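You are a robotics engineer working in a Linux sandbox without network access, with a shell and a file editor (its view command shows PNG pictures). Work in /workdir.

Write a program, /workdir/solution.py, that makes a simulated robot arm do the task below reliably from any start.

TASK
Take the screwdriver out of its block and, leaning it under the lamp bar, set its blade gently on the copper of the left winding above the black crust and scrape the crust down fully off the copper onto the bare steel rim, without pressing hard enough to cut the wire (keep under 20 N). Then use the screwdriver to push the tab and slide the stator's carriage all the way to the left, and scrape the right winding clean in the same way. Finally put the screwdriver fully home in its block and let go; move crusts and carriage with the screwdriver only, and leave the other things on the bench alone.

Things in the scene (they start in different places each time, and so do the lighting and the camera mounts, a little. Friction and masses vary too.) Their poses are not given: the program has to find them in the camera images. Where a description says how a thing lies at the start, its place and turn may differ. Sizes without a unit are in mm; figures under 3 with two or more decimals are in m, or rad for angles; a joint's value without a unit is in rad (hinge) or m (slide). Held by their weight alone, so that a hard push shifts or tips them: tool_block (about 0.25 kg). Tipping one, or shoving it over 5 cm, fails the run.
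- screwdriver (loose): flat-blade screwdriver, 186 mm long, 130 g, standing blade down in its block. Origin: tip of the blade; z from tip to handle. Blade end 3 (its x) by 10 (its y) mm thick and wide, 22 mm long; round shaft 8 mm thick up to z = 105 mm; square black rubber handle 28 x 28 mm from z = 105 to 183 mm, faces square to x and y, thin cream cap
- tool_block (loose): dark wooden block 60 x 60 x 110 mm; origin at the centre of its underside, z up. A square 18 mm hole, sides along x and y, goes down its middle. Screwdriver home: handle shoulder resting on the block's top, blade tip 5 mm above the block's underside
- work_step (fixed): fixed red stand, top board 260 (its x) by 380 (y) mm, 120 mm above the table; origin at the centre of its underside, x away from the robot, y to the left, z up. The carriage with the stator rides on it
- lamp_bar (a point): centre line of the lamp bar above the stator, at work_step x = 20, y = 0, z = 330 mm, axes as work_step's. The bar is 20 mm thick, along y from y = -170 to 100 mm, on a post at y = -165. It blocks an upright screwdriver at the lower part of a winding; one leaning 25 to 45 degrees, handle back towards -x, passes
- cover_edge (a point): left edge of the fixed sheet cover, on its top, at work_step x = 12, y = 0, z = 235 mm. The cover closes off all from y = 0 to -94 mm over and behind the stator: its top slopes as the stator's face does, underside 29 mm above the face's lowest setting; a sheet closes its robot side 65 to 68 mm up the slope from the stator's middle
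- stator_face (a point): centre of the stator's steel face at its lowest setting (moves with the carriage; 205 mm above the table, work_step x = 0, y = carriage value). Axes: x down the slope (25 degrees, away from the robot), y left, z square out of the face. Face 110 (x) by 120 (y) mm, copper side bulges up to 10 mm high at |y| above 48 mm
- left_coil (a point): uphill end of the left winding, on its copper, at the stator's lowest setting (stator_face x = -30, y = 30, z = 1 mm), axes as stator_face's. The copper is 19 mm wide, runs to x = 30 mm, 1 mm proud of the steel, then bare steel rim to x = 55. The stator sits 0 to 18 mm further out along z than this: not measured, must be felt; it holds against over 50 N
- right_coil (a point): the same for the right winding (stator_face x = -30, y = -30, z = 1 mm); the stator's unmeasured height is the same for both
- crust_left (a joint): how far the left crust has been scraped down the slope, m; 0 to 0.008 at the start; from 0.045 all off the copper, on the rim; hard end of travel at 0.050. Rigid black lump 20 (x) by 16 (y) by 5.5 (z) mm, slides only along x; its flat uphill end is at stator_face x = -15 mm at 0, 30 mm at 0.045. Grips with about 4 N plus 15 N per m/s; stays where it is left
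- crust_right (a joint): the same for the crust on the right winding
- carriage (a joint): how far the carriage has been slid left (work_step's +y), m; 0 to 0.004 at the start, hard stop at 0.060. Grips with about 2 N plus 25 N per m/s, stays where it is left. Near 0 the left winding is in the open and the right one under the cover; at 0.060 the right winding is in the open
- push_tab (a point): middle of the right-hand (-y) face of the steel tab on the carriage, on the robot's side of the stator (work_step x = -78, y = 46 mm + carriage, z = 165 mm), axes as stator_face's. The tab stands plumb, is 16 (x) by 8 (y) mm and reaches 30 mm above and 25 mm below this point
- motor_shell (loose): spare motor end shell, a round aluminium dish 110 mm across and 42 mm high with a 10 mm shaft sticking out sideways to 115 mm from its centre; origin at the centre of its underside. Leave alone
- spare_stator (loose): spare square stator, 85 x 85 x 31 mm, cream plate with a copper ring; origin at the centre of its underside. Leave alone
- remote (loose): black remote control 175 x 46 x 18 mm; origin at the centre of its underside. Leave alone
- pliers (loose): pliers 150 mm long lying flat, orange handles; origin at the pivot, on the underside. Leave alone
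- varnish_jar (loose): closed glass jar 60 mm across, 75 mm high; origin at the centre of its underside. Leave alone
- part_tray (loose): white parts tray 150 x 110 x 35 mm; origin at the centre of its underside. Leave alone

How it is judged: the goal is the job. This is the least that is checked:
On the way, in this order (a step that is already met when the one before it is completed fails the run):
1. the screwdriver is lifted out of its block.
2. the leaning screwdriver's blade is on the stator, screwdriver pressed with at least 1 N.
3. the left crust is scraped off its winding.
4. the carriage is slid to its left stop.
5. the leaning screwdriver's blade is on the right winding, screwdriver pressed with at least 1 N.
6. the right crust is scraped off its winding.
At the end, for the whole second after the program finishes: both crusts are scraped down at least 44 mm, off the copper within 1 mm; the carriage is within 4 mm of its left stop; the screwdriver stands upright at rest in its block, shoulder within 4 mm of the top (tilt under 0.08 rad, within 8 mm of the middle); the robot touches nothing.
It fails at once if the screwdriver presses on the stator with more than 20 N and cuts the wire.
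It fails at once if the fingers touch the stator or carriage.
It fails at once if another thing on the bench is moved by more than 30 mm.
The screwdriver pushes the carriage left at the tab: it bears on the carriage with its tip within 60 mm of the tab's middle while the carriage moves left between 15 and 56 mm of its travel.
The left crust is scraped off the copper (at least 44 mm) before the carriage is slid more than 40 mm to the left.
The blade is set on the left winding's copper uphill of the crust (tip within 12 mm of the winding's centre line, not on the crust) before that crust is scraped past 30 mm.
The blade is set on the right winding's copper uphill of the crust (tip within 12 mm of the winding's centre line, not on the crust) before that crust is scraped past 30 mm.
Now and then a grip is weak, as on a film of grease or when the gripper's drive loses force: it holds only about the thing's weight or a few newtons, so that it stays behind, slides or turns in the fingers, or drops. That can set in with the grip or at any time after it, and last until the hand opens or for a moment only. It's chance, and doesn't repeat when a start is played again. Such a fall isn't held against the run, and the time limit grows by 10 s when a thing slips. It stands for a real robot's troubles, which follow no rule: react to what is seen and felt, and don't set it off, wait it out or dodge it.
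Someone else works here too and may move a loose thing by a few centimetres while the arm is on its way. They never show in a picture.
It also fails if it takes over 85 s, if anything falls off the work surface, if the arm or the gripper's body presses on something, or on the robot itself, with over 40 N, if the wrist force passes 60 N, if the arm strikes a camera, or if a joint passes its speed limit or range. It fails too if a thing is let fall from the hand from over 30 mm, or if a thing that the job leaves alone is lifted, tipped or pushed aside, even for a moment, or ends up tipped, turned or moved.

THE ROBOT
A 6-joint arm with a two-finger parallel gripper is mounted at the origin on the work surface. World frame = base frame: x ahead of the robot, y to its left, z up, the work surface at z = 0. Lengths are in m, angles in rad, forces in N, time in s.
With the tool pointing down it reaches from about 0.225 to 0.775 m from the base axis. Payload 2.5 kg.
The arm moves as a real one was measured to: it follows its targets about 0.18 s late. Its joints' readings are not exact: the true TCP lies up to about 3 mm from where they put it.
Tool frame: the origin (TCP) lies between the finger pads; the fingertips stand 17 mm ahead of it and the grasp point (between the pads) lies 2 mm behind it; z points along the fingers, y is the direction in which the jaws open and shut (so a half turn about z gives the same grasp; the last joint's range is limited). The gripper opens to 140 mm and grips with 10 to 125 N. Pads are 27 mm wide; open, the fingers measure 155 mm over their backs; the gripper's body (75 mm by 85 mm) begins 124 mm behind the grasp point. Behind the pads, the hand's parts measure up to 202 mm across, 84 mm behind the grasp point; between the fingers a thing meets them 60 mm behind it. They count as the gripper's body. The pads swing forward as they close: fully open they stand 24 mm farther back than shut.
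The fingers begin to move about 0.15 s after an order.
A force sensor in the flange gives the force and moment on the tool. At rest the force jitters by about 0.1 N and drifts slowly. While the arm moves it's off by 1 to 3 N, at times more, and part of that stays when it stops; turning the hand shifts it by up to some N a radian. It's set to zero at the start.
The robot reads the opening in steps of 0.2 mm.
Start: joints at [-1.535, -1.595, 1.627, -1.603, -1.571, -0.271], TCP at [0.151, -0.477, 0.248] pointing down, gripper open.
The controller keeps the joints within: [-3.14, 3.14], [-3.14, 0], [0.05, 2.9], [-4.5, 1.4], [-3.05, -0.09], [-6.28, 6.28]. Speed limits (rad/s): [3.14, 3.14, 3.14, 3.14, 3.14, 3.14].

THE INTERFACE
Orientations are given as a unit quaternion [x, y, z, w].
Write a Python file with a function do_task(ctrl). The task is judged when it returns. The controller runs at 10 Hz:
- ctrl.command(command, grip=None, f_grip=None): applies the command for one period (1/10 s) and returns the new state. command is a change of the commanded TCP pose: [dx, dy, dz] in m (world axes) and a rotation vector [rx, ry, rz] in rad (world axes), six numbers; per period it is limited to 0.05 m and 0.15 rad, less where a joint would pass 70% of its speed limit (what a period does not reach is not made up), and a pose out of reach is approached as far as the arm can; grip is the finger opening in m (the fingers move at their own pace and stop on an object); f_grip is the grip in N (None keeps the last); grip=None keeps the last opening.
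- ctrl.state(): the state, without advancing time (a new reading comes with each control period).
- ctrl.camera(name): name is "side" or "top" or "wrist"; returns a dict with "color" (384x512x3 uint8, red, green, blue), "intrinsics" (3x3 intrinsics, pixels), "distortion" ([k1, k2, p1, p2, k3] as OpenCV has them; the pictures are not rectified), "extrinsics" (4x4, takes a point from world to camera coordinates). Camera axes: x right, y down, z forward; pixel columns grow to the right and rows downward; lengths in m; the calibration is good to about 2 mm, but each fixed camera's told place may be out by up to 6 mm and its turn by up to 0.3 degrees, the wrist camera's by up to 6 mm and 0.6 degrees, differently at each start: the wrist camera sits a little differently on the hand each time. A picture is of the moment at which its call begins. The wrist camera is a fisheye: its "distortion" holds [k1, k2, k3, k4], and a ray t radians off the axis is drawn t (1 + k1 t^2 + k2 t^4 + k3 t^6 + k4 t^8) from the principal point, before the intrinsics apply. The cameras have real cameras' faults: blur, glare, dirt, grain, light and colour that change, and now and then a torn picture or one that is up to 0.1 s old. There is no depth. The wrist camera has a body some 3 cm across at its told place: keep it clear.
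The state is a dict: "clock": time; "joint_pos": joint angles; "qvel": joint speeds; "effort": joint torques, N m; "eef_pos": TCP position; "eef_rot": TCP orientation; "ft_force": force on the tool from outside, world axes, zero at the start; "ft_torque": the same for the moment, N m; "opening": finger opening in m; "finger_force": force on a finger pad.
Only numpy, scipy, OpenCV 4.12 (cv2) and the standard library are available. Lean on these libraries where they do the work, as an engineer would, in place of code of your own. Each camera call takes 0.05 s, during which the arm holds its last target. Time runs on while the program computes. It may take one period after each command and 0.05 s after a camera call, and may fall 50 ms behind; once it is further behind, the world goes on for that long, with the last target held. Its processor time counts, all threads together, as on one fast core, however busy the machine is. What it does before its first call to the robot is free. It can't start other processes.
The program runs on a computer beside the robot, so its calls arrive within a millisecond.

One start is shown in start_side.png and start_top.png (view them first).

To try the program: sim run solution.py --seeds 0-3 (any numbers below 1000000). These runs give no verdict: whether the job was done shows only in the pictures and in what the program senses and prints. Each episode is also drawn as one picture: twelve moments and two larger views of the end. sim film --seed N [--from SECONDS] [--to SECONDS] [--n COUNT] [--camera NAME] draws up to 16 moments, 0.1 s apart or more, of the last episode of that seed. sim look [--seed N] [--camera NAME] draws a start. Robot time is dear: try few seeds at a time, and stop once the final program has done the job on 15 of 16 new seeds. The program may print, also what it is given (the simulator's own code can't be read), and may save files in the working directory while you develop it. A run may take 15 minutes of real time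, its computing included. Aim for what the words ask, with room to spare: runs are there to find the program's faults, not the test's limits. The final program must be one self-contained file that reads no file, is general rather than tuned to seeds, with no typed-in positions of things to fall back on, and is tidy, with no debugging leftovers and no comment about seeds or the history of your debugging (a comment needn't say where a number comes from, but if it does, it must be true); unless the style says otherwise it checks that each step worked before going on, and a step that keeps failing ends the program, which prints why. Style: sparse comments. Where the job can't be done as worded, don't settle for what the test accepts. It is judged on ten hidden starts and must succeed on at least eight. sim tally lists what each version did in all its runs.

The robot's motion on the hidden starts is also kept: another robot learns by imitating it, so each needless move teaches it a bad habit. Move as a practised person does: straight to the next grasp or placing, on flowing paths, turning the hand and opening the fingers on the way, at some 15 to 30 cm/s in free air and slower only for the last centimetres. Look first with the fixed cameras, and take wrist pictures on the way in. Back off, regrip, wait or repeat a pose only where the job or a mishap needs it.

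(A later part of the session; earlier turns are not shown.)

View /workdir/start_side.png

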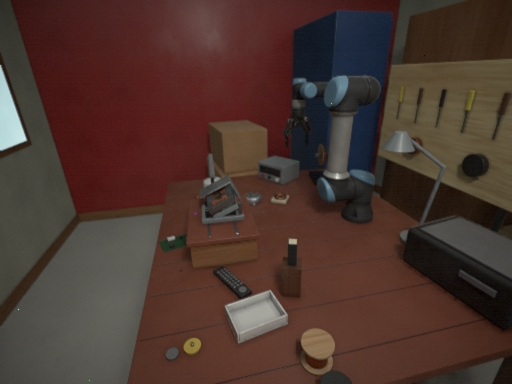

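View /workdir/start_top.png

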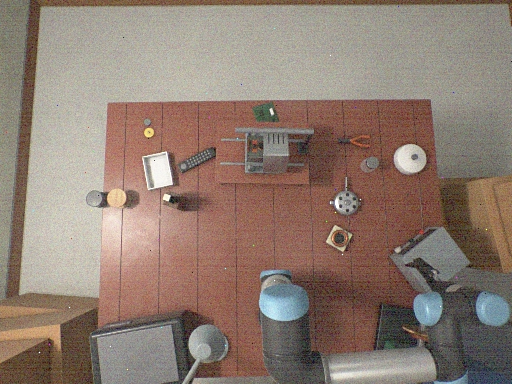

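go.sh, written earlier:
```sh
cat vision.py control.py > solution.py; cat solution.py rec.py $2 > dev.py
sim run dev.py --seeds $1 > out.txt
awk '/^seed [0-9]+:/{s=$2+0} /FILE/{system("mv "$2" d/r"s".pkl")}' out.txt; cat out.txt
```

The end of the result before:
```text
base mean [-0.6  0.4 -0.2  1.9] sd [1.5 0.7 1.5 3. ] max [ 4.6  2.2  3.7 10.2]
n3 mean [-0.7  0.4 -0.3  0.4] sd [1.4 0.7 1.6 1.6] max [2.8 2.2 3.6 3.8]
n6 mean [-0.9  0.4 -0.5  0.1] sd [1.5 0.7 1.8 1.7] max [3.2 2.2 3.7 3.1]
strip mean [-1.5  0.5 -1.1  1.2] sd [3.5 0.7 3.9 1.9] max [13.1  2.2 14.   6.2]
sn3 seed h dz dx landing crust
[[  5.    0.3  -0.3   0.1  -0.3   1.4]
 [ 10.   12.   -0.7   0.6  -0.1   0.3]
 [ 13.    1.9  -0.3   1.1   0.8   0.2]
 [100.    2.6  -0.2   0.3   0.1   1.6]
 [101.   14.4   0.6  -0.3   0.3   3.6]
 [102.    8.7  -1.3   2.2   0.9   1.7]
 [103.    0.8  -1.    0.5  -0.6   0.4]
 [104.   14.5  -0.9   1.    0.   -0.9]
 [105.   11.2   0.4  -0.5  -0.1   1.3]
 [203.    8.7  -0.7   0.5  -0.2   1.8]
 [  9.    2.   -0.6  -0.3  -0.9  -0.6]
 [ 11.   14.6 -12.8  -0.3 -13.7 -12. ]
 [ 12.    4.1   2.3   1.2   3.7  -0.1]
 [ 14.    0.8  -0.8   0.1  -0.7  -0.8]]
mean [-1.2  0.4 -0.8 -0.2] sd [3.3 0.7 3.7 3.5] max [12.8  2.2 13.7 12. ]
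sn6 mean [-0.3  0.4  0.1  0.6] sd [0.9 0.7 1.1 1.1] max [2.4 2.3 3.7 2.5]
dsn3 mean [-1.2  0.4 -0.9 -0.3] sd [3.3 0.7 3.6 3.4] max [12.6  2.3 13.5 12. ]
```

```bash
cd /workdir && cat vision.py && cat go.sh
```

```bash
cd /workdir && cat control.py
```

```text
"""Scrape both stator windings with the screwdriver and put it back in its block.

A Kalman filter fits a box model of the scene to colour edges in the pictures; it also
estimates the cameras' mounting errors and how the screwdriver sits in the hand.
Every contact is made and kept by feel.
"""
from collections import namedtuple
from copy import copy

import cv2
import numpy as np
from scipy.spatial.transform import Rotation

cv2.setNumThreads(1)
MM = 1e-3
X, Y, Z = np.eye(3)


class TaskError(Exception):
    """The job cannot be completed."""


class Miss(Exception):
    """A step did not work and may be tried again."""


class Slip(Miss):
    """The screwdriver is no longer held firmly."""


class Drop(Miss):
    """The screwdriver has left the fingers."""


# ---------------------------------------------------------------- geometry

def pose(position=(0, 0, 0), rotvec=(0, 0, 0)):
    matrix = np.eye(4)
    matrix[:3, :3] = cv2.Rodrigues(np.array(rotvec, float))[0]
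    matrix[:3, 3] = position
    return matrix


def apply(matrix, points):
    return np.asarray(points) @ matrix[:3, :3].T + matrix[:3, 3]


def local(matrix, points):
    return (np.asarray(points) - matrix[:3, 3]) @ matrix[:3, :3]


def turn_between(start, end):
    return Rotation.from_matrix(end[:3, :3] @ start[:3, :3].T).as_rotvec()


def unit(vectors):
    return vectors / (np.linalg.norm(vectors, axis=-1, keepdims=True) + 1e-12)


def limited(vector, length):
    return vector * min(1.0, length / (np.linalg.norm(vector) + 1e-12))


def grid(*axes):
    return np.stack(np.meshgrid(*axes, indexing="ij"), -1).reshape(-1, len(axes))


def hand_pose(state):
    return pose(state["eef_pos"], Rotation.from_quat(state["eef_rot"]).as_rotvec())


def joint_twists(angles):
    """World twist (slide, spin) of each of the arm's joints, from the UR5e's link sizes."""
    links = ((.1625, 0, 1), (0, -.425, 0), (0, -.3922, 0), (.1333, 0, 1), (.0997, 0, -1), (.0996, 0, 0))
    link, twists = pose(rotvec=np.pi * Z), []
    for angle, (offset, length, bend) in zip(angles, links):
        twists.append(np.r_[np.cross(link[:3, 3], link[:3, 2]), link[:3, 2]])
        link = link @ pose(offset * Z, angle * Z) @ pose(length * X, bend * np.pi / 2 * X)
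    return np.array(twists)


# ---------------------------------------------------------------- scene model

FLIP = pose(rotvec=np.pi * X)
FACE = pose(205 * MM * Z, np.radians(25) * Y)
DRIVER_LENGTH = 186 * MM
HOME_HEIGHT = 5 * MM
BLOCK_HEIGHT = 110 * MM
GRASP_HEIGHT = 136 * MM

# Rough redness and brightness: they only set the sign of the contrast expected at an edge.
RED, STEEL, BLACK, CREAM, WOOD = (1, .5), (0, .5), (0, 0), (.3, 2), (.45, .15)
END_GRAIN, DARK_HOLE, UNKNOWN = (.45, .5), (.45, -.3), (np.nan, np.nan)

# Bounds are x, y and z ranges in mm; a round part names its axis.
Part = namedtuple("Part", "frame colour bounds axis", defaults=[None])
BENCH_PARTS = [
    Part("stand", RED, (-130, 130, -190, 190, 105, 120)),
    Part("stand", UNKNOWN, (-125, 125, -185, 185, 0, 105)),
    *[Part("stand", STEEL, (x - 5, x + 5, -170, 170, 120, 123)) for x in (-50, 50)],
    Part("stand", STEEL, (10, 30, -170, 100, 320, 340), 1),
    Part("stand", BLACK, (12, 28, -173, -157, 126, 322), 2),
    Part("stand", BLACK, (-5, 45, -185, -145, 120, 126)),
    Part("cover", STEEL, (-68, 68, -94, 0, 29, 32)),
    Part("cover", STEEL, (-68, -65, -94, 0, -85, 32)),
    Part("cover", UNKNOWN, (-67, 68, -94, -91, -85, 29)),
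    *[Part("cover", BLACK, (-15, 35, y - 2, y + 2, 32, 32.3)) for y in (-20.5, -38.5, -56.5, -74.5)],
    Part("carriage", STEEL, (-90, 74, -68, 68, 123, 140)),
    Part("carriage", STEEL, (-86, -70, 46, 54, 140, 195)),
    Part("stator", STEEL, (-55, 55, -60, 60, -28, 0)),
    Part("stator", UNKNOWN, (-19, 19, -17, 17, 0, 1)),
    *[Part("stator", RED, (-30, 30, y - 9.5, y + 9.5, 0, 1)) for y in (-30, 30)],
    *[Part("stator", UNKNOWN, (-38, 38, y - 5, y + 5, 0, 10), 0) for y in (-53, 53)],
    Part("left", BLACK, (-15, 5, 22, 38, 1, 6.5)),
    Part("right", BLACK, (-15, 5, -38, -22, 1, 6.5)),
    Part("block", WOOD, (-30, 30, -30, 30, 0, 109.8)),
    Part("block", END_GRAIN, (-30, 30, -30, 30, 109.8, 110)),
    Part("block", DARK_HOLE, (-9, 9, -9, 9, 110, 110.2)),
    Part("driver", CREAM, (-12, 12, -12, 12, 183, 186)),
    Part("driver", BLACK, (-13.4, 13.4, -13.4, 13.4, 105, 183)),
    Part("driver", STEEL, (-4, 4, -4, 4, 22, 105), 2),
    Part("driver", STEEL, (-1.5, 1.5, -5, 5, 0, 22)),
]
FRAMES = sorted({"hand", *(part.frame for part in BENCH_PARTS)})


def hand_parts(opening):
    gap = opening / MM / 2 + .8
    reach = np.sqrt(100 ** 2 - (gap - 5) ** 2) - 83
    parts = [Part("hand", UNKNOWN, (-38, 38, -110, 110, -260, -164))]
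    for side in (-1, 1):
        pad, finger, links = (sorted(side * np.array(span)) for span in (
            (gap, gap + 6.5), (gap + 1, gap + 20), (gap / 2 + 10, gap / 2 + 68)))
        parts += [Part("hand", BLACK, (-13.5, 13.5, *pad, reach - 50, reach)),
                  Part("hand", UNKNOWN, (-19, 19, *finger, reach - 75, reach - 38)),
                  Part("hand", UNKNOWN, (-22, 22, *links, -150, reach - 55))]
    return parts


# The filter's unknowns, by group: prior deviation along (x, y, z) and about (x, y, z) the
# group's own axes; a zero leaves that motion out. "joints" holds the six readings' offsets,
# "seat" and "grip" the screwdriver in block and hand, "shake" the hand in a single picture.
PRIORS = {
    "joints": (.003, .003, .003, .003, .003, .006),
    "stand": (.008, .008, 0, 0, 0, .03),
    "carriage": (0, .0015, 0, 0, 0, 0),
    "stator": (0, 0, .005, 0, 0, 0),
    "left": (.003, 0, 0, 0, 0, 0),
    "right": (.003, 0, 0, 0, 0, 0),
    "block": (.008, .008, 0, 0, 0, .15),
    "seat": (.001, .001, 0, 0, 0, .03),
    "grip": (.0015, .0002, .001, .002, .004, .004),
    "top": (.003, .003, .003, .003, .003, .003),
    "side": (.003, .003, .003, .003, .003, .003),
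    "wrist": (.003, .003, .003, .007, .007, .012),
    "shake": (.0004, .0004, .0004, .001, .001, .001),
}
EDGE_NOISE = .8  # pixels
FOUND = .4  # a thing counts as seen with this share of its edges
BLOCK_FOUND = .55  # the block's edges may have either sign, so more match by chance


# ---------------------------------------------------------------- tracking

class Picture:
    def __init__(self, name, shot):
        self.name = name
        self.intrinsics = np.array(shot["intrinsics"])
        self.distortion = np.array(shot["distortion"])
        self.told_pose = np.linalg.inv(shot["extrinsics"])
        mix = np.float32([[1.4, -.7, -.7], [.33, .34, .33], [-1, 2, -1]])  # red, bright, cream
        self.channels = cv2.GaussianBlur(cv2.transform(np.float32(shot["color"]), mix), (0, 0), .7)
        self.channels /= np.median(self.channels[100:240:4, 130:380:4, 1]) + 10

    def project(self, points):
        """Pixels of points in camera axes (far quicker than OpenCV's, which adds Jacobians)."""
        x, y, z = np.moveaxis(points, -1, 0)
        k = self.distortion
        radius = np.sqrt(x * x + y * y) + 1e-9
        if self.name == "wrist":
            angle = np.arctan2(radius, z)
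            drawn = angle * np.polyval([*k[::-1], 1], np.minimum(angle, 1.6) ** 2)
        else:
            slope = radius / np.maximum(z, 1e-3)
            drawn = slope * np.polyval([k[4], k[1], k[0], 1], np.minimum(slope, 1.2) ** 2)
        (fx, _, cx), (_, fy, cy) = self.intrinsics[:2]
        return np.stack([fx * x * drawn / radius + cx, fy * y * drawn / radius + cy], -1)

    def sample(self, pixels):
        flat = np.float32(pixels).reshape(len(pixels), -1, 2)
        values = cv2.remap(self.channels, flat, None, cv2.INTER_LINEAR, borderMode=cv2.BORDER_REPLICATE)
        return values.reshape(*pixels.shape[:-1], 3)

    def shows(self, pixels):
        half = np.array(self.channels.shape[1::-1]) / 2
        offset = pixels - half
        return (abs(offset) < half - 10).all(-1) & (np.linalg.norm(offset, axis=-1) < .85 * half[0])


Outline = namedtuple("Outline", "frame points normals contrast unsigned")


def part_box(part, frame, eye):
    """Pose and half sizes of a part; a round one becomes a flat strip that faces the eye."""
    bounds = np.reshape(part.bounds, (3, 2)) * MM
    half = (bounds[:, 1] - bounds[:, 0]) / 2
    box = frame.copy()
    box[:3, 3] = apply(frame, bounds.mean(1))
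    if part.axis is not None:
        a, b = (part.axis + 1) % 3, (part.axis + 2) % 3
        seen_from = local(box, eye)
        box = box @ pose(rotvec=np.eye(3)[part.axis] * np.arctan2(seen_from[b], seen_from[a]))
        half[a] = .1 * MM
    return box, half


def silhouette(half, eye, spacing):
    """Points on a box's silhouette, and the edges' directions there, in the box's axes."""
    points, directions = [np.empty((0, 3))], [np.empty((0, 3))]
    for axis, direction in enumerate((X, Y, Z)):
        a, b = (axis + 1) % 3, (axis + 2) % 3
        seen_length = 2 * half[axis] * np.hypot(eye[a], eye[b]) / np.linalg.norm(eye)
        count = min(int(seen_length / spacing + .5), 14)
        for sa, sb in ((1, 1), (1, -1), (-1, 1), (-1, -1)):
            if count and (sa * eye[a] > half[a]) != (sb * eye[b] > half[b]):
                edge = np.empty((count, 3))
                edge[:, axis] = (2 * np.arange(1, count + 1) / (count + 1) - 1) * half[axis]
                edge[:, a], edge[:, b] = sa * half[a], sb * half[b]
                points.append(edge)
                directions.append(np.broadcast_to(direction, edge.shape))
    return np.vstack(points), np.vstack(directions)


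def first_hit(boxes, eye, targets):
    """Index of the box that each ray from the eye meets first, or -1."""
    rays = np.float32(targets - eye).T
    nearest, index = np.full(len(targets), np.inf), np.full(len(targets), -1)
    for i, (box, half) in enumerate(boxes):
        start = local(box, eye)
        inverse = 1 / (box[:3, :3].T @ rays + 1e-12)
        low, high = (-half - start)[:, None] * inverse, (half - start)[:, None] * inverse
        enter, leave = np.minimum(low, high).max(0), np.maximum(low, high).min(0)
        hit = (enter > 0) & (enter < leave) & (enter < nearest)
        nearest[hit], index[hit] = enter[hit], i
    return index


class Scene:
    """Estimates of where everything is, in the robot's own coordinates."""

    def __init__(self, hand, mount):
        self.slots, self.motions, deviations = {}, {}, []
        for name, prior in PRIORS.items():
            used = np.flatnonzero(prior)
            self.slots[name] = np.arange(len(used)) + len(deviations)
            self.motions[name] = np.eye(6)[used]
            deviations += [prior[i] for i in used]
        self.prior = np.array(deviations)
        self.mean, self.covariance = np.zeros(len(deviations)), np.diag(self.prior ** 2)
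        self.hand, self.mount, self.opening, self.held = hand, mount, .14, False
        for name, middle in (("carriage", 2), ("stator", 9), ("left", 4), ("right", 4)):
            self.reset(name, middle * MM)

    def __getitem__(self, name):
        return self.mean[self.slots[name]].squeeze()

    def reset(self, name, value, deviation=None):
        slots = self.slots[name]
        self.mean[slots] = value
        self.covariance[slots] = self.covariance[:, slots] = 0
        self.loosen(name, self.prior[slots] if deviation is None else deviation)

    def loosen(self, name, deviation):
        slots = self.slots[name]
        self.covariance[slots, slots] += np.square(deviation)

    def move_hand(self, state):
        self.hand, self.opening = hand_pose(state), state["opening"]
        self.motions["joints"] = joint_twists(state["joint_pos"])
        self.loosen("joints", 1e-4)
        self.loosen("wrist", 4e-5)

    def in_hand(self):
        """The screwdriver's pose in the hand, or the pose it is meant to get there."""
        return self.follow([FLIP, *(["grip"] if self.held else []), pose(-GRASP_HEIGHT * Z)])[0]

    def grasp(self):
        x, _, z = local(self.hand @ FLIP, apply(self.frame("driver"), GRASP_HEIGHT * Z))
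        self.reset("grip", (x, 0, z, 0, 0, 0))
        self.loosen("block", (.001, .001, .02))
        self.held = True

    def release(self):
        self.reset("seat", 0, (.003, .003, .05))
        self.loosen("block", (.002, .002, .03))
        self.held = False

    def feel(self, frame, direction, distance, deviation):
        """Take in a contact: the tip is this far along a direction of the frame."""
        (driver, driver_twists), (base, base_twists) = (
            self.follow(self.chain(name, self.hand)) for name in ("driver", frame))
        tip, axis = driver[:3, 3], base[:3, :3] @ direction
        row = np.r_[axis, np.cross(tip, axis)] @ (driver_twists - base_twists)
        shared = self.covariance @ row
        gain = shared / (row @ shared + deviation ** 2)
        self.mean += gain * (distance - local(base, tip) @ direction)
        self.covariance -= np.outer(gain, shared)

    def chain(self, frame, hand):
        """Fixed transforms and groups of unknowns that lead from the world to a frame."""
        stand, block = ["joints", "stand"], ["joints", "block"]
        stator = [*stand, "carriage", FACE, "stator"]
        if self.held:
            driver = [hand, "shake", FLIP, "grip", pose(-GRASP_HEIGHT * Z)]
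        else:
            driver = [*block, "seat", pose(HOME_HEIGHT * Z)]
        return {"bench": ["joints"], "stand": stand, "cover": [*stand, FACE], "carriage": [*stand, "carriage"],
                "stator": stator, "left": [*stator, "left"], "right": [*stator, "right"],
                "block": block, "driver": driver, "hand": [hand, "shake"]}[frame]

    def follow(self, chain):
        """Pose at the end of a chain, and the world twist that each unknown gives it."""
        matrix, twists = np.eye(4), np.zeros((6, len(self.mean)))
        for link in chain:
            if not isinstance(link, str):
                matrix = matrix @ link
                continue
            for slot, motion in zip(self.slots[link], self.motions[link]):
                slide, spin = motion.reshape(2, 3) @ matrix[:3, :3].T
                x, y, z = matrix[:3, 3]
                twists[:3, slot] = slide + np.array([[0, -z, y], [z, 0, -x], [-y, x, 0]]) @ spin
                twists[3:, slot] = spin
                if self.mean[slot]:
                    matrix = matrix @ pose(*(motion * self.mean[slot]).reshape(2, 3))
        return matrix, twists

    def frame(self, name):
        return self.follow(self.chain(name, self.hand))[0]

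    def hand_at(self, picture):
        """A late wrist picture comes with the camera pose of its own moment."""
        return picture.told_pose @ np.linalg.inv(self.mount) if picture.name == "wrist" else self.hand

    def camera(self, picture):
        if picture.name != "wrist":
            return self.follow(["joints", picture.told_pose, picture.name])
        return self.follow([self.hand_at(picture), "shake", self.mount, "wrist"])

    def eye(self, picture):
        """The camera's pose in bench coordinates."""
< truncated lines 351-377 >
...[part.frame for part in parts])[owner]
        fickle = (WOOD, END_GRAIN, *([CREAM, BLACK] if self.held else []))
        unsigned = np.array([p.frame in ("block", "driver") and p.colour in fickle for p in parts])[owner]
        return Outline(*(column[keep] for column in (names, points, normals, unit(contrast), unsigned)))

    def view(self, picture):
        camera, camera_twists = self.camera(picture)
        hand = self.hand_at(picture)
        frames = {name: self.follow(self.chain(name, hand)) for name in FRAMES}
        twists = {name: frame[1] - camera_twists for name, frame in frames.items()}
        return camera, twists, self.outline(picture, camera, frames)

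    def update(self, picture, ignore=()):
        """Fit the model to a picture; returns, for each frame in view, the share of its edges found."""
        camera, twists, outline = self.view(picture)
        if len(outline.points) == 0:
            return {}
        nudged = outline.points + np.vstack([np.zeros(3), np.eye(3) * .1 * MM])[:, None]
        pixels, *moved = picture.project(local(camera, nudged))
        slope = ((moved - pixels) * outline.normals).sum(-1).T / (.1 * MM)
        wrenches = np.hstack([slope, np.cross(outline.points, slope)])
        jacobian = np.zeros((len(pixels), len(self.mean)))
        members = {name: outline.frame == name for name in twists}
        for name, rows in members.items():
            jacobian[rows] = wrenches[rows] @ twists[name]
        offsets, strengths = edge_candidates(picture, pixels, outline)

        strengths[np.isin(outline.frame, ignore)] = 0
        step, covariance, found = self.solve(jacobian, offsets, strengths)
        shares = {name: found[rows].mean() for name, rows in members.items()
                  if rows.sum() >= 3 and name not in ignore}
        lost = [name for name, share in shares.items() if share < FOUND]
        if lost:
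            strengths[np.isin(outline.frame, lost)] = 0
            step, covariance, found = self.solve(jacobian, offsets, strengths)
        self.mean += step
        self.covariance = covariance
        self.reset("shake", 0)
        return shares

    def solve(self, jacobian, offsets, strengths):
        """Kalman update that picks each point's edge anew while its gate narrows."""
        information = np.linalg.inv(self.covariance)
        spread = np.sqrt(((jacobian @ self.covariance) * jacobian).sum(1)) + 1
        step, rows = np.zeros(len(self.mean)), np.arange(len(offsets))
        for widest in (6, 4, 3, 2, 1.5, 1, .8, .8):
            gate = np.minimum(spread, widest)[:, None]
            misses = offsets - (jacobian @ step)[:, None]
            merit = strengths / (1 + (misses / gate) ** 2 / 2) ** 2
            best = merit.argmax(1)
            weighted = jacobian.T * merit[rows, best] / EDGE_NOISE ** 2
            covariance = np.linalg.inv(information + weighted @ jacobian)
            step = covariance @ weighted @ offsets[rows, best]
        found = (abs(misses[rows, best]) < 1.2) & (strengths[rows, best] > 0)
        return step, (covariance + covariance.T) / 2, found


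def edge_strength(change, contrast, unsigned):
    return np.where(unsigned, np.hypot(change[..., 0], change[..., 1]), (change[..., :2] * contrast).sum(-1))


def edge_candidates(picture, pixels, outline):
    """The strongest few edges of the expected sign along each normal: offsets in pixels, strengths."""
    reach = np.arange(-11, 12)
    normals = outline.normals[:, None, None]
    band = (pixels[:, None, None] + normals * reach[:, None, None]
            + normals[..., ::-1] * (1, -1) * np.array([[-1], [0], [1]]))
    profile = picture.sample(band).mean(2)
    change = (profile[:, :-2] - profile[:, 2:]) / 2
    fall = edge_strength(change, outline.contrast[:, None], outline.unsigned[:, None])
    before, here, after = fall[:, :-2], fall[:, 1:-1], fall[:, 2:]
    peak = (here >= before) & (here > after) & (here > .03)
    offsets = reach[2:-2] + peak * (after - before) / np.maximum(2 * (2 * here - before - after), 1e-6)
    strengths = peak * here ** 2 / (here ** 2 + .1 ** 2)
    order = np.argsort(-strengths, axis=1)[:, :3]
    return np.take_along_axis(offsets, order, 1), np.take_along_axis(strengths, order, 1)


# ---------------------------------------------------------------- searching

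def place(points, places):
    """Model points set at each (x, y, yaw) on the bench."""
    x, y, yaw = places.T[:, :, None]
    px, py, pz = np.asarray(points).T
    cos, sin = np.cos(yaw), np.sin(yaw)
    return np.stack(np.broadcast_arrays(x + cos * px - sin * py, y + sin * px + cos * py, pz), -1)


def best_place(score, places, steps, rounds=3):
    """Coarse-to-fine search over three coordinates; returns the best and its score."""
    around = grid(*[(-1, 0, 1)] * 3) * steps
    for level in range(1, rounds + 1):
        leaders = places[np.argsort(-score(places))[:10]]
        places = (leaders[:, None] + around / 2 ** level).reshape(-1, 3)
    scores = score(places)
    return places[scores.argmax()], scores.max()


def find_stand(scene, top):
    """Look from above for grey rails, bar and cover on red."""
    camera = scene.eye(top)
    rail_y, bar_y = (-125, 90, 115, 140, 165), (-160, -135, -110, 75, 95)
    grey = np.vstack([grid((-50, 50), rail_y, [121]), grid([20], bar_y, [330]),
                      grid((-70, -30, 10), (-80, -40, 0, 50), [220])]) * MM
    red = np.vstack([grid((-75, -25, 75), rail_y, [121]), grid((-50, 50), [190], [121]),
                     grid([-118], range(-120, 121, 40), [121])]) * MM

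    def score(places):
        on_red, on_grey = (top.sample(top.project(local(camera, place(points, places))))[..., 0]
                           .clip(0, .6).mean(1) for points in (red, grey))
        return on_red - on_grey

    places = grid(np.arange(.45, .8, .015), np.arange(-.25, .25, .015), np.arange(-.6, .61, .12))
    return best_place(score, places, (.015, .015, .12))


def find_cap(scene, top, side, places):
    """The place that looks most like a small cream cap from above, on a black handle from the side."""
    height = HOME_HEIGHT + DRIVER_LENGTH
    ring = place([(.024, 0, height)], grid([0], [0], np.arange(20) * np.pi / 10))[:, 0]
    cap = grid((-.006, .006), (-.006, .006), [height])
    handle = grid([0], [0], (.12, .135, .15))
    block = grid((-.02, .02), (-.02, .02), (.05, .1))
    eyes = {picture: scene.eye(picture) for picture in (top, side)}

    def look(picture, points, places):
        return picture.sample(picture.project(local(eyes[picture], place(points, places))))

    def pale(picture, points, places):
        return look(picture, points, places) @ (-.6, 1, 0)

    def contrast(lit, dark):
        return np.maximum((lit - dark) / (abs(lit) + abs(dark) + .3), 0)

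    def score(places):
        redness, brightness, _ = abs(look(side, handle, places)).mean(1).T
        above = contrast(pale(top, cap, places).min(1), np.sort(pale(top, ring, places))[:, -2])
        beside = contrast(pale(side, cap, places).mean(1), brightness + redness)
        return above + np.minimum(beside, 2 * above) - .3 * (redness + look(top, block, places)[..., 1].mean(1))

    rough = np.vstack([pale(top, np.vstack([height * Z, ring[::4]]), part) for part in np.array_split(places, 4)])
    likely = np.argsort(np.sort(rough[:, 1:])[:, -2] - rough[:, 0])[:600]
    return best_place(score, places[likely], (.006, .006, 0), rounds=2)


def square_edge(half, height, margin, count):
    """Points just inside and just outside the sides of a level square."""
    along = np.linspace(-1, 1, count) * min(.75 * half, half - 1.5 * margin)
    quarter_turns = grid([0], [0], np.arange(4) * np.pi / 2)
    return np.array([place(grid([half + shift], along, [height]), quarter_turns).reshape(-1, 3)
                     for shift in (-margin, margin)])


def mask_hand(scene, picture):
    """A copy of a wrist picture that is blank (NaN) where the hand and what it holds are."""
    camera, hand = scene.camera(picture)[0], scene.hand_at(picture)
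    frames = {name: scene.follow(scene.chain(name, hand))[0] for name in ("hand", "driver")}
    carried = [part for part in BENCH_PARTS if part.frame == "driver" and scene.held]
    mask = np.zeros(picture.channels.shape[:2], np.uint8)
    for part in hand_parts(scene.opening) + carried:
        points = grid(*(np.linspace(*span, 3) for span in np.reshape(part.bounds, (3, 2)) * MM))
        pixels = picture.project(local(camera, apply(frames[part.frame], points)))
        cv2.fillConvexPoly(mask, cv2.convexHull(np.int32(pixels.round())), 1)
    masked = copy(picture)
    masked.channels = picture.channels.copy()
    masked.channels[cv2.dilate(mask, None, iterations=2) > 0] = np.nan
    return masked


def find_block(scene, picture, reach):
    """Search around the block's known place for its top and for the cap or the hole in its middle.

    Returns the best (x, y, yaw), its score and the known place's score (NaN if that is hidden).
    """
    eye = scene.eye(picture)
    if picture.name == "wrist":
        picture = mask_hand(scene, picture)
    margin = 4 * MM if picture.name == "top" else 2.7 * MM
    rim = square_edge(30 * MM, BLOCK_HEIGHT, margin, 4)
    if scene.held:
        middle, scale = square_edge(9 * MM, BLOCK_HEIGHT, margin, 2), -.25
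    else:
        middle, scale = square_edge(12 * MM, HOME_HEIGHT + DRIVER_LENGTH, 2.5 * MM, 3), 1.2
    plain = square_edge(19 * MM, BLOCK_HEIGHT, 4 * MM, 3)
    known = scene["block"]

    def look(points, places):
        return picture.sample(picture.project(local(eye, place(points.reshape(-1, 3), places))))

    def change(edge, places):
        return np.nan_to_num(np.subtract(*np.split(look(edge, places), 2, axis=1)))

    def middle_score(places):
        return np.tanh(change(middle, places)[..., 1] / scale).mean(1)

    def score(places):
        sides = change(rim, places)[..., :2].reshape(len(places), 4, -1, 2).mean(2)
        merit = .65 * middle_score(places) + .35 * np.tanh(np.linalg.norm(sides, axis=-1) / .15).mean(1)
        if scene.held:
            merit -= 1.5 * (np.linalg.norm(change(plain, places)[..., :2], axis=-1) - .15).clip(0).mean(1)
        return merit

    shifts = np.arange(-reach, reach + MM, .003)
    places = grid(shifts, shifts, [0])
    places = known + places[np.linalg.norm(places, axis=1) < reach + MM]
    likely = places[np.argsort(-middle_score(places))[:50]]
    turns = grid([0], [0], np.arange(-4, 4) * np.pi / 16)
    found, merit = best_place(score, (likely[:, None] + turns).reshape(-1, 3), (.003, .003, .2))
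    found[2] = (found[2] + np.pi / 4) % (np.pi / 2) - np.pi / 4
    hidden = np.isnan(look(middle[1], known[None])).mean()
    return found, merit, np.nan if hidden > .3 else score(known[None])[0]


def cap_row(scene, picture):
    """The wrist picture's row where the held screwdriver's dark handle meets its cap."""
    front = apply(scene.in_hand(), (12 * MM, 0, DRIVER_LENGTH))
    expected = picture.project(local(scene.camera(picture)[0], apply(scene.hand_at(picture), front)))
    rows = np.arange(-12, 12, .25)
    profile = picture.sample(expected + grid(range(-8, 9), rows).reshape(17, -1, 2))[..., 1].mean(0)
    return expected[1] + rows[4:-4][np.argmax(profile[8:] - profile[:-8])]


def find_grip(scene, picture, may_turn):
    """Search for how the screwdriver has slid and turned between the pads.

    The cap shows the slide, the handle's outline the turn. Returns the best grip and how much
    better it scores than the known one.
    """
    camera = np.linalg.inv(scene.hand_at(picture) @ FLIP) @ scene.camera(picture)[0]
    cap = square_edge(12 * MM, 0, 1.3 * MM, 3)
    cap[1, :3] += np.array([.3, 0, -3]) * MM
    corners = grid((13.4, -13.4), [0], (-3, -81)) * MM
    columns, rows = np.array([-9, -7, -5, 5, 7, 9]), np.arange(picture.channels.shape[0])
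    middle = picture.project(local(camera, np.zeros(3)))[0]
    profile = picture.sample(grid(middle + columns, rows).reshape(len(columns), -1, 2)).mean(0)[:, :2]
    slope = np.linalg.norm(np.gradient(profile, axis=0), axis=1)
    unlike_handle = np.cumsum((abs(profile[:, 0]) - .12).clip(0, .15) + (slope - .04).clip(0, .15))

    def pixels(points, places):
        """Places are the cap's x and z in the hand, and the turn."""
        in_hand = place(points.reshape(-1, 3)[:, [0, 2, 1]], places * (1, 1, -1))[..., [0, 2, 1]]
        return picture.project(local(camera, in_hand))

    def cap_score(places):
        inner, outer = picture.sample(pixels(cap, places)).reshape(-1, 2, 4, 3, 3).mean(3).swapaxes(0, 1)
        front, left, back, right = (inner - outer).swapaxes(0, 1)
        edges = sum(np.tanh(edge @ (0, 1.5, 3)) for edge in (front, left, right)) + np.tanh(5 * back[:, 2])
        return edges - abs(places - known) @ (15, 10, .5)

    def score(places):
        front_top, front_end, back_top, back_end = pixels(corners, places)[..., 1].T
        front, back = np.minimum(front_top, front_end), np.maximum(back_top, back_end)
        faces = np.interp([front + 2, front_top - 2, back_top + 2, back - 2], rows, unlike_handle)
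        outline = np.tanh(10 * np.interp([front, back], rows, slope)).T @ (.5, .3)
        beyond, within = np.interp([front - 2, front + 2], rows, profile[:, 0])
        on_red = np.tanh(5 * (beyond - within - .04).clip(0))
        return cap_score(places) + outline + 1.5 * on_red - (faces[1::2] - faces[::2]).clip(0, 2).sum(0)

    x, _, z = apply(FLIP @ scene.in_hand(), DRIVER_LENGTH * Z)
    known = np.array([x, z, scene["grip"][4]])
    places = grid(np.arange(-.024, .025, .002), np.arange(-.03, .075, .004), known[2:])
    likely = np.vstack([known, places[np.argsort(-cap_score(places))[:12]]]) * (1, 1, 0)
    turns = np.arange(-.7, .71, .02) if may_turn else known[2:]
    turned = (likely[:, None] + grid([0], [0], turns)).reshape(-1, 3)
    (x, z, turn), merit = best_place(score, turned, (.002, .004, .02 * may_turn))
    x, _, z = apply(pose((x, 0, z), turn * Y), (GRASP_HEIGHT - DRIVER_LENGTH) * Z)
    return np.array([x, 0, z, 0, turn, 0]), merit - score(known[None])[0]


def survey(scene, top, side):
    """Find the stand and the screwdriver with the fixed cameras; returns whether both are there."""
    stand, stand_merit = find_stand(scene, top)
    scene.reset("stand", stand)
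    places = grid(np.arange(.15, .78, .006), np.arange(-.6, .6, .006), [0])
    on_stand = (abs(local(scene.frame("stand"), places)) < (.15, .21, 1)).all(1)
    cap, cap_merit = find_cap(scene, top, side, places[~on_stand])
    scene.reset("block", cap)
    scene.reset("block", find_block(scene, top, .006)[0])
    return stand_merit > .15 and cap_merit > -.1
cat vision.py control.py > solution.py; cat solution.py rec.py $2 > dev.py
sim run dev.py --seeds $1 > out.txt
awk '/^seed [0-9]+:/{s=$2+0} /^ *FILE/{system("mv "$2" d/r"s".pkl")}' out.txt; grep -v -e printed: -e drawn out.txt | sed "s/(forces.*limit)//"; cat out.txt >> all.txt
```

```text


# ---------------------------------------------------------------- moving

PERIOD = .1
SPEED, ACCELERATION = .27, .55
TURN_RADIUS = .3  # a radian of turn counts as this much path
GRIP_FORCE = 110
OPEN = 64 * MM


def joint_steps(state, step):
    """How far each joint turns for a small step of the TCP."""
    twist = np.r_[step[:3] + np.cross(state["eef_pos"], step[3:]), step[3:]]
    return np.linalg.lstsq(joint_twists(state["joint_pos"]).T, twist, rcond=None)[0]


def rounded(knots, radii):
    """A polyline with its corners cut by Bezier arcs, as a fixed number of samples."""
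    t = np.linspace(0, 1, 12)[:, None]
    samples = [knots[:1]]
    for i in range(1, len(knots) - 1):
        back = limited((knots[i - 1] - knots[i]) * (.9 if i == 1 else .49), radii[i - 1])
        ahead = limited((knots[i + 1] - knots[i]) * (.9 if i == len(knots) - 2 else .49), radii[i - 1])
        samples.append(knots[i] + (1 - t) ** 2 * back + t ** 2 * ahead)
    return np.vstack(samples + [knots[-1:]])


class Arm:
    def __init__(self, ctrl, scene):
        self.ctrl, self.scene = ctrl, scene
        self.state = ctrl.state()
        self.target = hand_pose(self.state)
        scene.move_hand(self.state)
        self.forces = [np.zeros(3)]
        self.free_force = np.zeros(3)
        self.opening = None
        self.speed = 0.0
        self.interval = PERIOD

    def force(self, count=1):
        return np.median(self.forces[-count:], axis=0)

    def tare(self):
        self.free_force = self.force(3)

    def load(self):
        return self.force() - self.free_force

    def picture(self, name="wrist"):
        return Picture(name, self.ctrl.camera(name))

    def send(self, goal):
        """Command one period towards a hand pose, no further than the controller will accept."""
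        step = np.r_[goal[:3, 3] - self.target[:3, 3], turn_between(self.target, goal)]
        step /= max(1, np.linalg.norm(step[:3]) / .048, np.linalg.norm(step[3:]) / .145,
                    abs(joint_steps(self.state, step)).max() / .17)
        position = self.target[:3, 3] + step[:3]
        self.target = pose(rotvec=step[3:]) @ self.target
        self.target[:3, 3] = position
        state = self.ctrl.command(step, self.opening, GRIP_FORCE)
        self.interval = state["clock"] - self.state["clock"]
        self.state = state
        self.forces.append(np.array(state["ft_force"]))
        self.scene.move_hand(state)

    def nudge(self, shift):
        self.send(pose(shift) @ self.target)
        self.speed = np.linalg.norm(shift) / PERIOD

    def hold(self):
        self.nudge(np.zeros(3))

    def halt(self):
        """Stop; if the tool is pressing, take back the part of the order that it has not yet followed."""
        ahead = self.target[:3, 3] - self.state["eef_pos"]
        self.nudge(-ahead if self.load() @ unit(ahead) < -2 else np.zeros(3))
        self.speed = 0.0

    def move_fingers(self, opening):
        """Wait until the fingers are there or have stopped on something; returns their opening."""
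        self.opening = opening
        for period in range(15):
            before = self.state["opening"]
            self.hold()
            now = self.state["opening"]
            if abs(now - opening) < .005 or (period > 2 and abs(now - before) < .0005):
                break
        return now

    def travel(self, route, watch, end_speed=0.0):
        """Flow along route(), a list of (pose, corner radius) that is asked for anew each period.

        The poses are the screwdriver's, held or imagined in the hand. watch() is called on the way.
        """
        in_hand = self.scene.in_hand()
        start = self.target @ in_hand

        def coordinates():
            correction = np.linalg.inv(self.scene.in_hand()) @ in_hand
            poses = [start] + [waypoint @ correction for waypoint, _ in route()]
            return np.array([np.r_[p[:3, 3], TURN_RADIUS * turn_between(start, p)] for p in poses])

        knots, radii, progress = coordinates(), [radius for _, radius in route()], 0.0
        for _ in range(150):
            change = coordinates() - knots
            knots += [limited(.6 * row, .015) for row in change]
            path = rounded(knots, radii)
            index = np.arange(len(path))
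            arc = np.r_[0, np.cumsum(np.linalg.norm(np.diff(path, axis=0), axis=1) + 1e-9)]
            done = np.interp(progress, index, arc)
            interval = min(self.interval, 1.5 * PERIOD)
            gain = ACCELERATION * interval
            braking = np.sqrt(end_speed ** 2 + ACCELERATION * (arc[-1] - done) + gain ** 2 / 16) - gain / 4
            shifted = np.linalg.norm(change[-1]) > .005 + .1 * (arc[-1] - done)
            wanted = self.speed / 2 if shifted else min(SPEED, self.speed + gain)
            self.speed = min(wanted, max(braking, .015))
            done = min(done + self.speed * interval, arc[-1])
            progress = np.interp(done, arc, index)
            point = np.array([np.interp(progress, index, column) for column in path.T])
            goal = pose(rotvec=point[3:] / TURN_RADIUS) @ start
            goal[:3, 3] = point[:3]
            goal = goal @ np.linalg.inv(in_hand)
            self.send(goal)
            watch()
            if done == arc[-1] and not shifted and np.allclose(self.target, goal, atol=1e-4):
                return
        raise TaskError("the arm cannot follow its route")


# ---------------------------------------------------------------- the job

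LEAN, TAB_LEAN = np.radians(31), np.radians(12)
PRESS, CRUST_DRAG, FORCE_LIMIT = 3.5, 4.5, 12
TRIES = 6
ON_CARRIAGE = ["carriage", "stator", "left", "right"]
WINDING_Y = {"left": 30 * MM, "right": -30 * MM}
# Where the blade's middle is when it lies on the copper, meets a crust at 0, meets the tab at 0.
ON_COPPER, AT_CRUST, AT_TAB = 1.9 * MM, -16.5 * MM, 41 * MM
CRUST_STOP, CARRIAGE_STOP = 50 * MM, 60 * MM
TAB_X, TAB_Z = -78.5 * MM, 180 * MM


class Job:
    def __init__(self, ctrl):
        hand = hand_pose(ctrl.state())
        self.scene = Scene(hand, np.linalg.inv(ctrl.camera("wrist")["extrinsics"] @ hand))
        self.arm = Arm(ctrl, self.scene)
        self.last_seen = {}
        self.block_sighting = None
        self.firm_row, self.doubts = None, 0
        self.loose = False

    def run(self):
        if not any(survey(self.scene, self.arm.picture("top"), self.arm.picture("side")) for _ in range(TRIES)):
            raise TaskError("the fixed cameras do not show the stand and the screwdriver")
        self.attempt("scraping the left winding", lambda: self.scrape("left"))
        self.attempt("sliding the carriage", self.slide_carriage)
        self.attempt("scraping the right winding", lambda: self.scrape("right"))
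        self.attempt("putting the screwdriver home", self.stow, firm_grip=False)
        self.withdraw()

    def attempt(self, name, step, firm_grip=True):
        """Do a step with the screwdriver in hand; after a slip it is gripped anew in its block."""
        for _ in range(TRIES):
            try:
                if self.loose and firm_grip:
                    self.stow()
                if not self.scene.held:
                    self.take()
                return step()
            except Miss as miss:
                self.report(f"{name}: {miss}")
                self.arm.halt()
                if isinstance(miss, Drop):
                    self.let_go()
                elif isinstance(miss, Slip):
                    self.loose = True
        raise TaskError(f"{name} keeps failing")

    def report(self, news):
        print(f"{self.arm.state['clock']:.1f} s: {news}")

    # ------------------------------------------------------------ watching

    def look(self, ignore=()):
        picture = self.arm.picture()
        if self.scene.held:
            self.watch_grip(picture)
        self.watch_block(picture)
        for name, share in self.scene.update(picture, ignore).items():
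            if share >= (BLOCK_FOUND if name == "block" else FOUND):
                self.last_seen[name] = self.arm.state["clock"]
        end_on = self.loose and self.scene["grip"][4] > .2
        if end_on and self.arm.speed < .2:
            self.scene.update(self.arm.picture("side"), ignore=["hand", *ON_CARRIAGE])

    def sees(self, name):
        return self.arm.state["clock"] - self.last_seen.get(name, -np.inf) < 1

    def watch_grip(self, picture):
        """Notice a slip, or keep track of a screwdriver that has slipped. In its block it cannot turn."""
        if self.arm.state["opening"] < .02:
            if not self.at_block():
                raise TaskError("the screwdriver fell from the fingers away from its block")
            raise Drop("the screwdriver stayed behind")
        grip, gain = find_grip(self.scene, picture, may_turn=not self.at_block())
        if self.loose:
            swing = .005 if self.in_hole() else .03
            if gain > 1.3:
                self.scene.reset("grip", grip, (.002, .0002, .004, .002, swing, .004))
            self.scene.loosen("grip", (.0003, 0, .0007, 0, swing / 5, 0))
            return
        row = cap_row(self.scene, picture)
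        self.firm_row = self.firm_row or row
        self.doubts = self.doubts + 1 if gain > 2.1 or abs(row - self.firm_row) > 1.8 else 0
        if self.doubts > 1:
            raise Slip("the screwdriver moved in the fingers")

    def check_grip_force(self):
        if self.arm.state["finger_force"] < .75 * GRIP_FORCE:
            raise Slip("the grip is weak")

    def watch_block(self, picture):
        """Take up a new place for the block once two pictures in a row agree on it.

        Never with the blade at the hole, which it hides: the hand would drag the block along.
        """
        scene, earlier = self.scene, self.block_sighting
        self.block_sighting = None
        x, y, z = local(scene.camera(picture)[0], apply(scene.frame("block"), BLOCK_HEIGHT * Z))
        if np.hypot(x, y) > .9 * z or np.linalg.norm((x, y, z)) > .56 or (scene.held and self.at_block()):
            return
        found, merit, known_merit = find_block(scene, picture, .066)
        if merit > .48 and merit > known_merit + .2:
            self.block_sighting = found
            if earlier is not None and np.linalg.norm(found[:2] - earlier[:2]) < .005:
                scene.reset("block", found, (.003, .003, .08))
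                scene.reset("seat", 0)
        elif not scene.held:
            scene.loosen("block", (.0005, .0005, .015))

    def guard(self):
        """A watch for free travel: keep looking, and stop on meeting anything."""
        if np.linalg.norm(self.arm.load()) > FORCE_LIMIT + 3:
            raise Miss("the hand met something on its way")
        self.look()

    # ------------------------------------------------------------ routes

    def tip(self, frame):
        return local(self.scene.frame(frame), (self.scene.hand @ self.scene.in_hand())[:3, 3])

    def on_stand(self, position, lean):
        return self.scene.frame("stand") @ pose(position, -lean * Y)

    def over_block(self, height):
        return self.scene.frame("block") @ pose(height * Z)

    def at_block(self):
        x, y, z = self.tip("block")
        return np.hypot(x, y) < .04 and z < .17

    def in_hole(self):
        x, y, z = self.tip("block")
        return np.hypot(x, y) < .02 and z < BLOCK_HEIGHT - .008

    def corner(self):
        """Where to round the end of the lamp bar between block and stator, on the stand."""
        x, y, _ = local(self.scene.frame("stand"), self.scene.frame("block")[:3, 3])
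        return np.array([min(-.085, .6 * x - .03), np.clip(.7 * y, -.17, .14), .27])

    def way_out(self):
        """Waypoints that lift the blade clear of the stator or the tab, if it is there."""
        x, y, z = self.tip("stand")
        if not (-.12 < x < .08 and 0 < y < .13 and z < .255):
            return []
        if x < -.055:
            return [(self.on_stand((TAB_X - .004, max(y - .009, .025), max(z, .2)), TAB_LEAN), .02),
                    (self.on_stand((-.095, max(y - .025, .03), .275), 1.5 * TAB_LEAN), .04)]
        return [(self.on_stand((x - .022, y, z + .042), LEAN), .03)]

    def way_to_stator(self):
        """Waypoints from wherever the blade is to the open side of the stator."""
        corner, route = self.corner(), self.way_out()
        if self.at_block():
            route.append((self.over_block(.195), .06))
        if self.tip("stand")[1] / corner[1] > 1:
            route.append((self.on_stand(corner, LEAN / 2), .1))
        return route

    def way_to_block(self):
        """Waypoints from wherever the blade is to the block's side of the stand."""
        corner, route = self.corner(), self.way_out()
        x, y, _ = self.tip("stand")
        lean = TAB_LEAN if self.loose else LEAN
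        if corner[1] < 0 < y and x > -.12:
            route.append((self.on_stand((-.06, .03, .305), .9 * lean), .045))
        if y / corner[1] < 1:
            route.append((self.on_stand(corner, lean / 2), .1))
        return route

    def way_past_stand(self):
        """Waypoints for the empty hand between the robot's base and the stand, if it has to pass."""
        stand, start = self.scene.frame("stand"), self.arm.target @ self.scene.in_hand()
        goal, route = self.scene.frame("driver"), []
        here, there = local(stand, [start[:3, 3], goal[:3, 3]])
        for y in (-.15, .15):
            if here[1] < y < there[1] - .06:
                share = (y - here[1]) / (there[1] - here[1])
                waypoint = pose(rotvec=share * turn_between(start, goal)) @ start
                waypoint[:3, 3] = apply(stand, (min(here[0] + share * (there[0] - here[0]), -.13), y, .16))
                waypoint[0, 3] = max(waypoint[0, 3], .31)
                route.append((waypoint, .15))
        return route

    # ------------------------------------------------------------ steps

    def take(self):
        arm, scene = self.arm, self.scene
        arm.opening = OPEN
        self.look()
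        offset = local(scene.frame("driver"), arm.target[:3, 3])
        lead = self.way_past_stand()
        above = np.hypot(*offset[:2]) < .02 and self.sees("driver")
        if not above and offset[2] < .23:
            lead.insert(0, (pose((.26 - offset[2]) * Z) @ arm.target @ scene.in_hand(), .02))

        def route():
            driver = scene.frame("driver")
            return [*([] if above else [*lead, (pose(.135 * Z) @ driver, .05)]), (driver, 0)]

        def watch():
            self.guard()
            x, y, z = local(scene.frame("driver"), arm.target[:3, 3])
            descending = arm.target[2, 3] < arm.state["eef_pos"][2] - MM
            if descending and z < .225 and np.hypot(x, y) < .01 and not self.sees("driver"):
                raise Miss("the screwdriver is not to be seen in its block")

        arm.travel(route, watch)
        if not .024 < arm.move_fingers(0) < .0295:
            arm.move_fingers(OPEN)
            raise Miss("the fingers did not close flat on the handle")
        scene.grasp()
        self.firm_row, self.doubts = None, 0

    def let_go(self):
        self.arm.move_fingers(OPEN)
        self.scene.release()
        self.loose = False

    def carry(self, route, end_speed):
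        """Bring the screwdriver to its work, but not out of the block with a weak grip."""
        def watch():
            self.guard()
            if self.in_hole():
                self.check_grip_force()

        self.arm.travel(route, watch, end_speed)

    def creep(self, step, periods, threshold):
        """Step on until something pushes back; returns whether it did."""
        for period in range(periods):
            self.arm.nudge(step)
            if -self.arm.load() @ unit(step) > threshold:
                return True
            if period % 3 == 2:
                self.look()
        return False

    def scrape(self, side):
        self.set_blade(side)
        arm, scene = self.arm, self.scene
        axes = scene.frame("stator")[:3, :3]
        stop, drags = AT_CRUST + CRUST_STOP, []
        for period in range(120):
            x, load = self.tip("stator")[0], arm.load() @ axes
            drags.append(-load[0])
            if np.median(drags[-3:]) > 2.5:
                scene.reset(side, np.clip(x - AT_CRUST, scene[side], CRUST_STOP))
            rise = drags[-1] - max(np.median(drags[-12:]), CRUST_DRAG)
            at_stop = (x > stop - .0015 and rise > 2) or (x > stop - .004 and rise > 4)
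            if at_stop or x > stop + .007 or np.linalg.norm(load) > FORCE_LIMIT:
                break
            if period % 2 == 0 and x < stop - .006:
                self.look(ignore=[side])
            advance = np.clip(.3 * (stop - .004 - x), .0004, min(.003, .001 * (period + 1)))
            arm.nudge(axes @ (advance, 0, np.clip(.00007 * (load[2] - PRESS), -.0003, .001)))
        arm.nudge(axes @ (-.003, 0, .002))
        if not at_stop:
            raise Miss("the crust was not felt to reach the end of its travel")
        self.report(f"the {side} crust is on the rim, its stop felt at {(x - AT_CRUST) / MM:.0f} mm")

    def set_blade(self, side):
        """Come down along the wrist camera's line of sight: the stator's height then cannot shift the spot."""
        arm, scene = self.arm, self.scene
        sight = unit(local(scene.in_hand(), scene.mount[:3, 3]))
        lead = self.way_to_stator()

        def above(distance):
            x = -.023 + np.clip(scene[side], 0, .008) / 2
            spot = apply(scene.frame("stator"), (x, WINDING_Y[side], ON_COPPER))
            return self.on_stand(local(scene.frame("stand"), spot), LEAN) @ pose(distance * sight)

        self.carry(lambda: [*lead, (above(.085), .045), (above(.011), 0)], end_speed=.015)
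        down = -above(0)[:3, :3] @ sight
        for _ in range(3):
            arm.nudge(down * .0018)
            self.look()
        if not self.sees("stator"):
            raise Miss("the stator is not where it should be")
        self.check_grip_force()
        arm.tare()
        if not self.creep(down * .0012, 25, 1.2):
            raise Miss("the blade did not meet the copper")
        if abs(self.tip("stator")[2] - ON_COPPER) < .004:
            scene.feel("stator", Z, ON_COPPER, .0004)

    def slide_carriage(self):
        arm, scene = self.arm, self.scene
        lead, start = self.way_to_stator(), AT_TAB + scene["carriage"] - .012
        self.carry(lambda: [*lead, (self.on_stand((-.095, start, .285), TAB_LEAN), .05),
                            (self.on_stand((TAB_X, start, TAB_Z), TAB_LEAN), 0)], end_speed=.02)
        left = scene.frame("stand")[:3, 1]
        for step in (.001, .002, .003):
            arm.nudge(left * step)
        arm.tare()
        stop, drags = AT_TAB + CARRIAGE_STOP, []
        for period in range(80):
            y, load = self.tip("stand")[1], arm.load()
            drags.append(-load @ left)
            if np.median(drags[-3:]) > 1.2:
                scene.reset("carriage", np.clip(y - AT_TAB, scene["carriage"], CARRIAGE_STOP), .003)
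            at_stop = y > stop - .003 and drags[-1] > np.median(drags[-12:]) + 2.5
            if at_stop or y > stop + .008 or np.linalg.norm(load) > FORCE_LIMIT:
                break
            if period % 2 == 0 and y < stop - .008:
                self.look(ignore=ON_CARRIAGE)
            arm.nudge(left * np.clip(.25 * (stop - .003 - y), .0008, .006))
        arm.nudge(-left * .003)
        if not at_stop:
            raise Miss("the carriage was not felt to reach its stop")
        self.report(f"the carriage is at the left, its stop felt at {(y - AT_TAB) / MM:.0f} mm")

    def stow(self):
        arm = self.arm
        if self.loose:
            self.look()
        margin = .006 if self.loose else .004
        if not self.in_hole():
            self.enter_hole(margin)
        if self.tip("block")[2] > HOME_HEIGHT + margin:
            arm.travel(lambda: [(self.over_block(HOME_HEIGHT + margin), 0)], self.guard, end_speed=.01)
            for _ in range(2):
                arm.nudge(-.001 * Z)
        arm.tare()
        seated = self.creep(-.0005 * Z, round(2.5 * margin / MM), 1.5)
        arm.halt()
        if not seated and self.tip("block")[2] > HOME_HEIGHT + margin:
            raise Miss("the handle did not come to rest on the block")
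        self.let_go()

    def enter_hole(self, margin):
        arm, lead = self.arm, self.way_to_block()
        approach = .16 if self.at_block() else .2
        arm.travel(lambda: [*lead, (self.over_block(approach), .06),
                            (self.over_block(BLOCK_HEIGHT + .005 + 2 * margin), 0)], self.guard, end_speed=.03)
        if self.sees("block"):
            for _ in range(2):
                arm.nudge(-.003 * Z)
                self.look()
            arm.tare()
            if not self.creep(-.0025 * Z, round(1.6 * margin / MM), 2):
                return
            arm.nudge(.008 * Z)
        self.look_for_hole()
        raise Miss("the hole was not under the blade")

    def look_for_hole(self):
        viewpoint = self.scene.frame("block") @ pose((-.045, 0, .2))
        self.scene.loosen("block", (.003, .003, .05))
        self.arm.travel(lambda: [(viewpoint, 0)], self.look)
        for _ in range(3):
            self.arm.hold()
            self.look()

    def withdraw(self):
        clear = self.arm.target @ self.scene.in_hand() @ pose(.09 * Z)
        self.arm.travel(lambda: [(clear, 0)], self.look)
        if not self.sees("driver"):
            raise TaskError("the screwdriver is not to be seen standing in its block")


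def do_task(ctrl):
    try:
        Job(ctrl).run()
        print("Both windings are scraped and the screwdriver is home.")
    except TaskError as error:
        print(f"Stopped: {error}")
```

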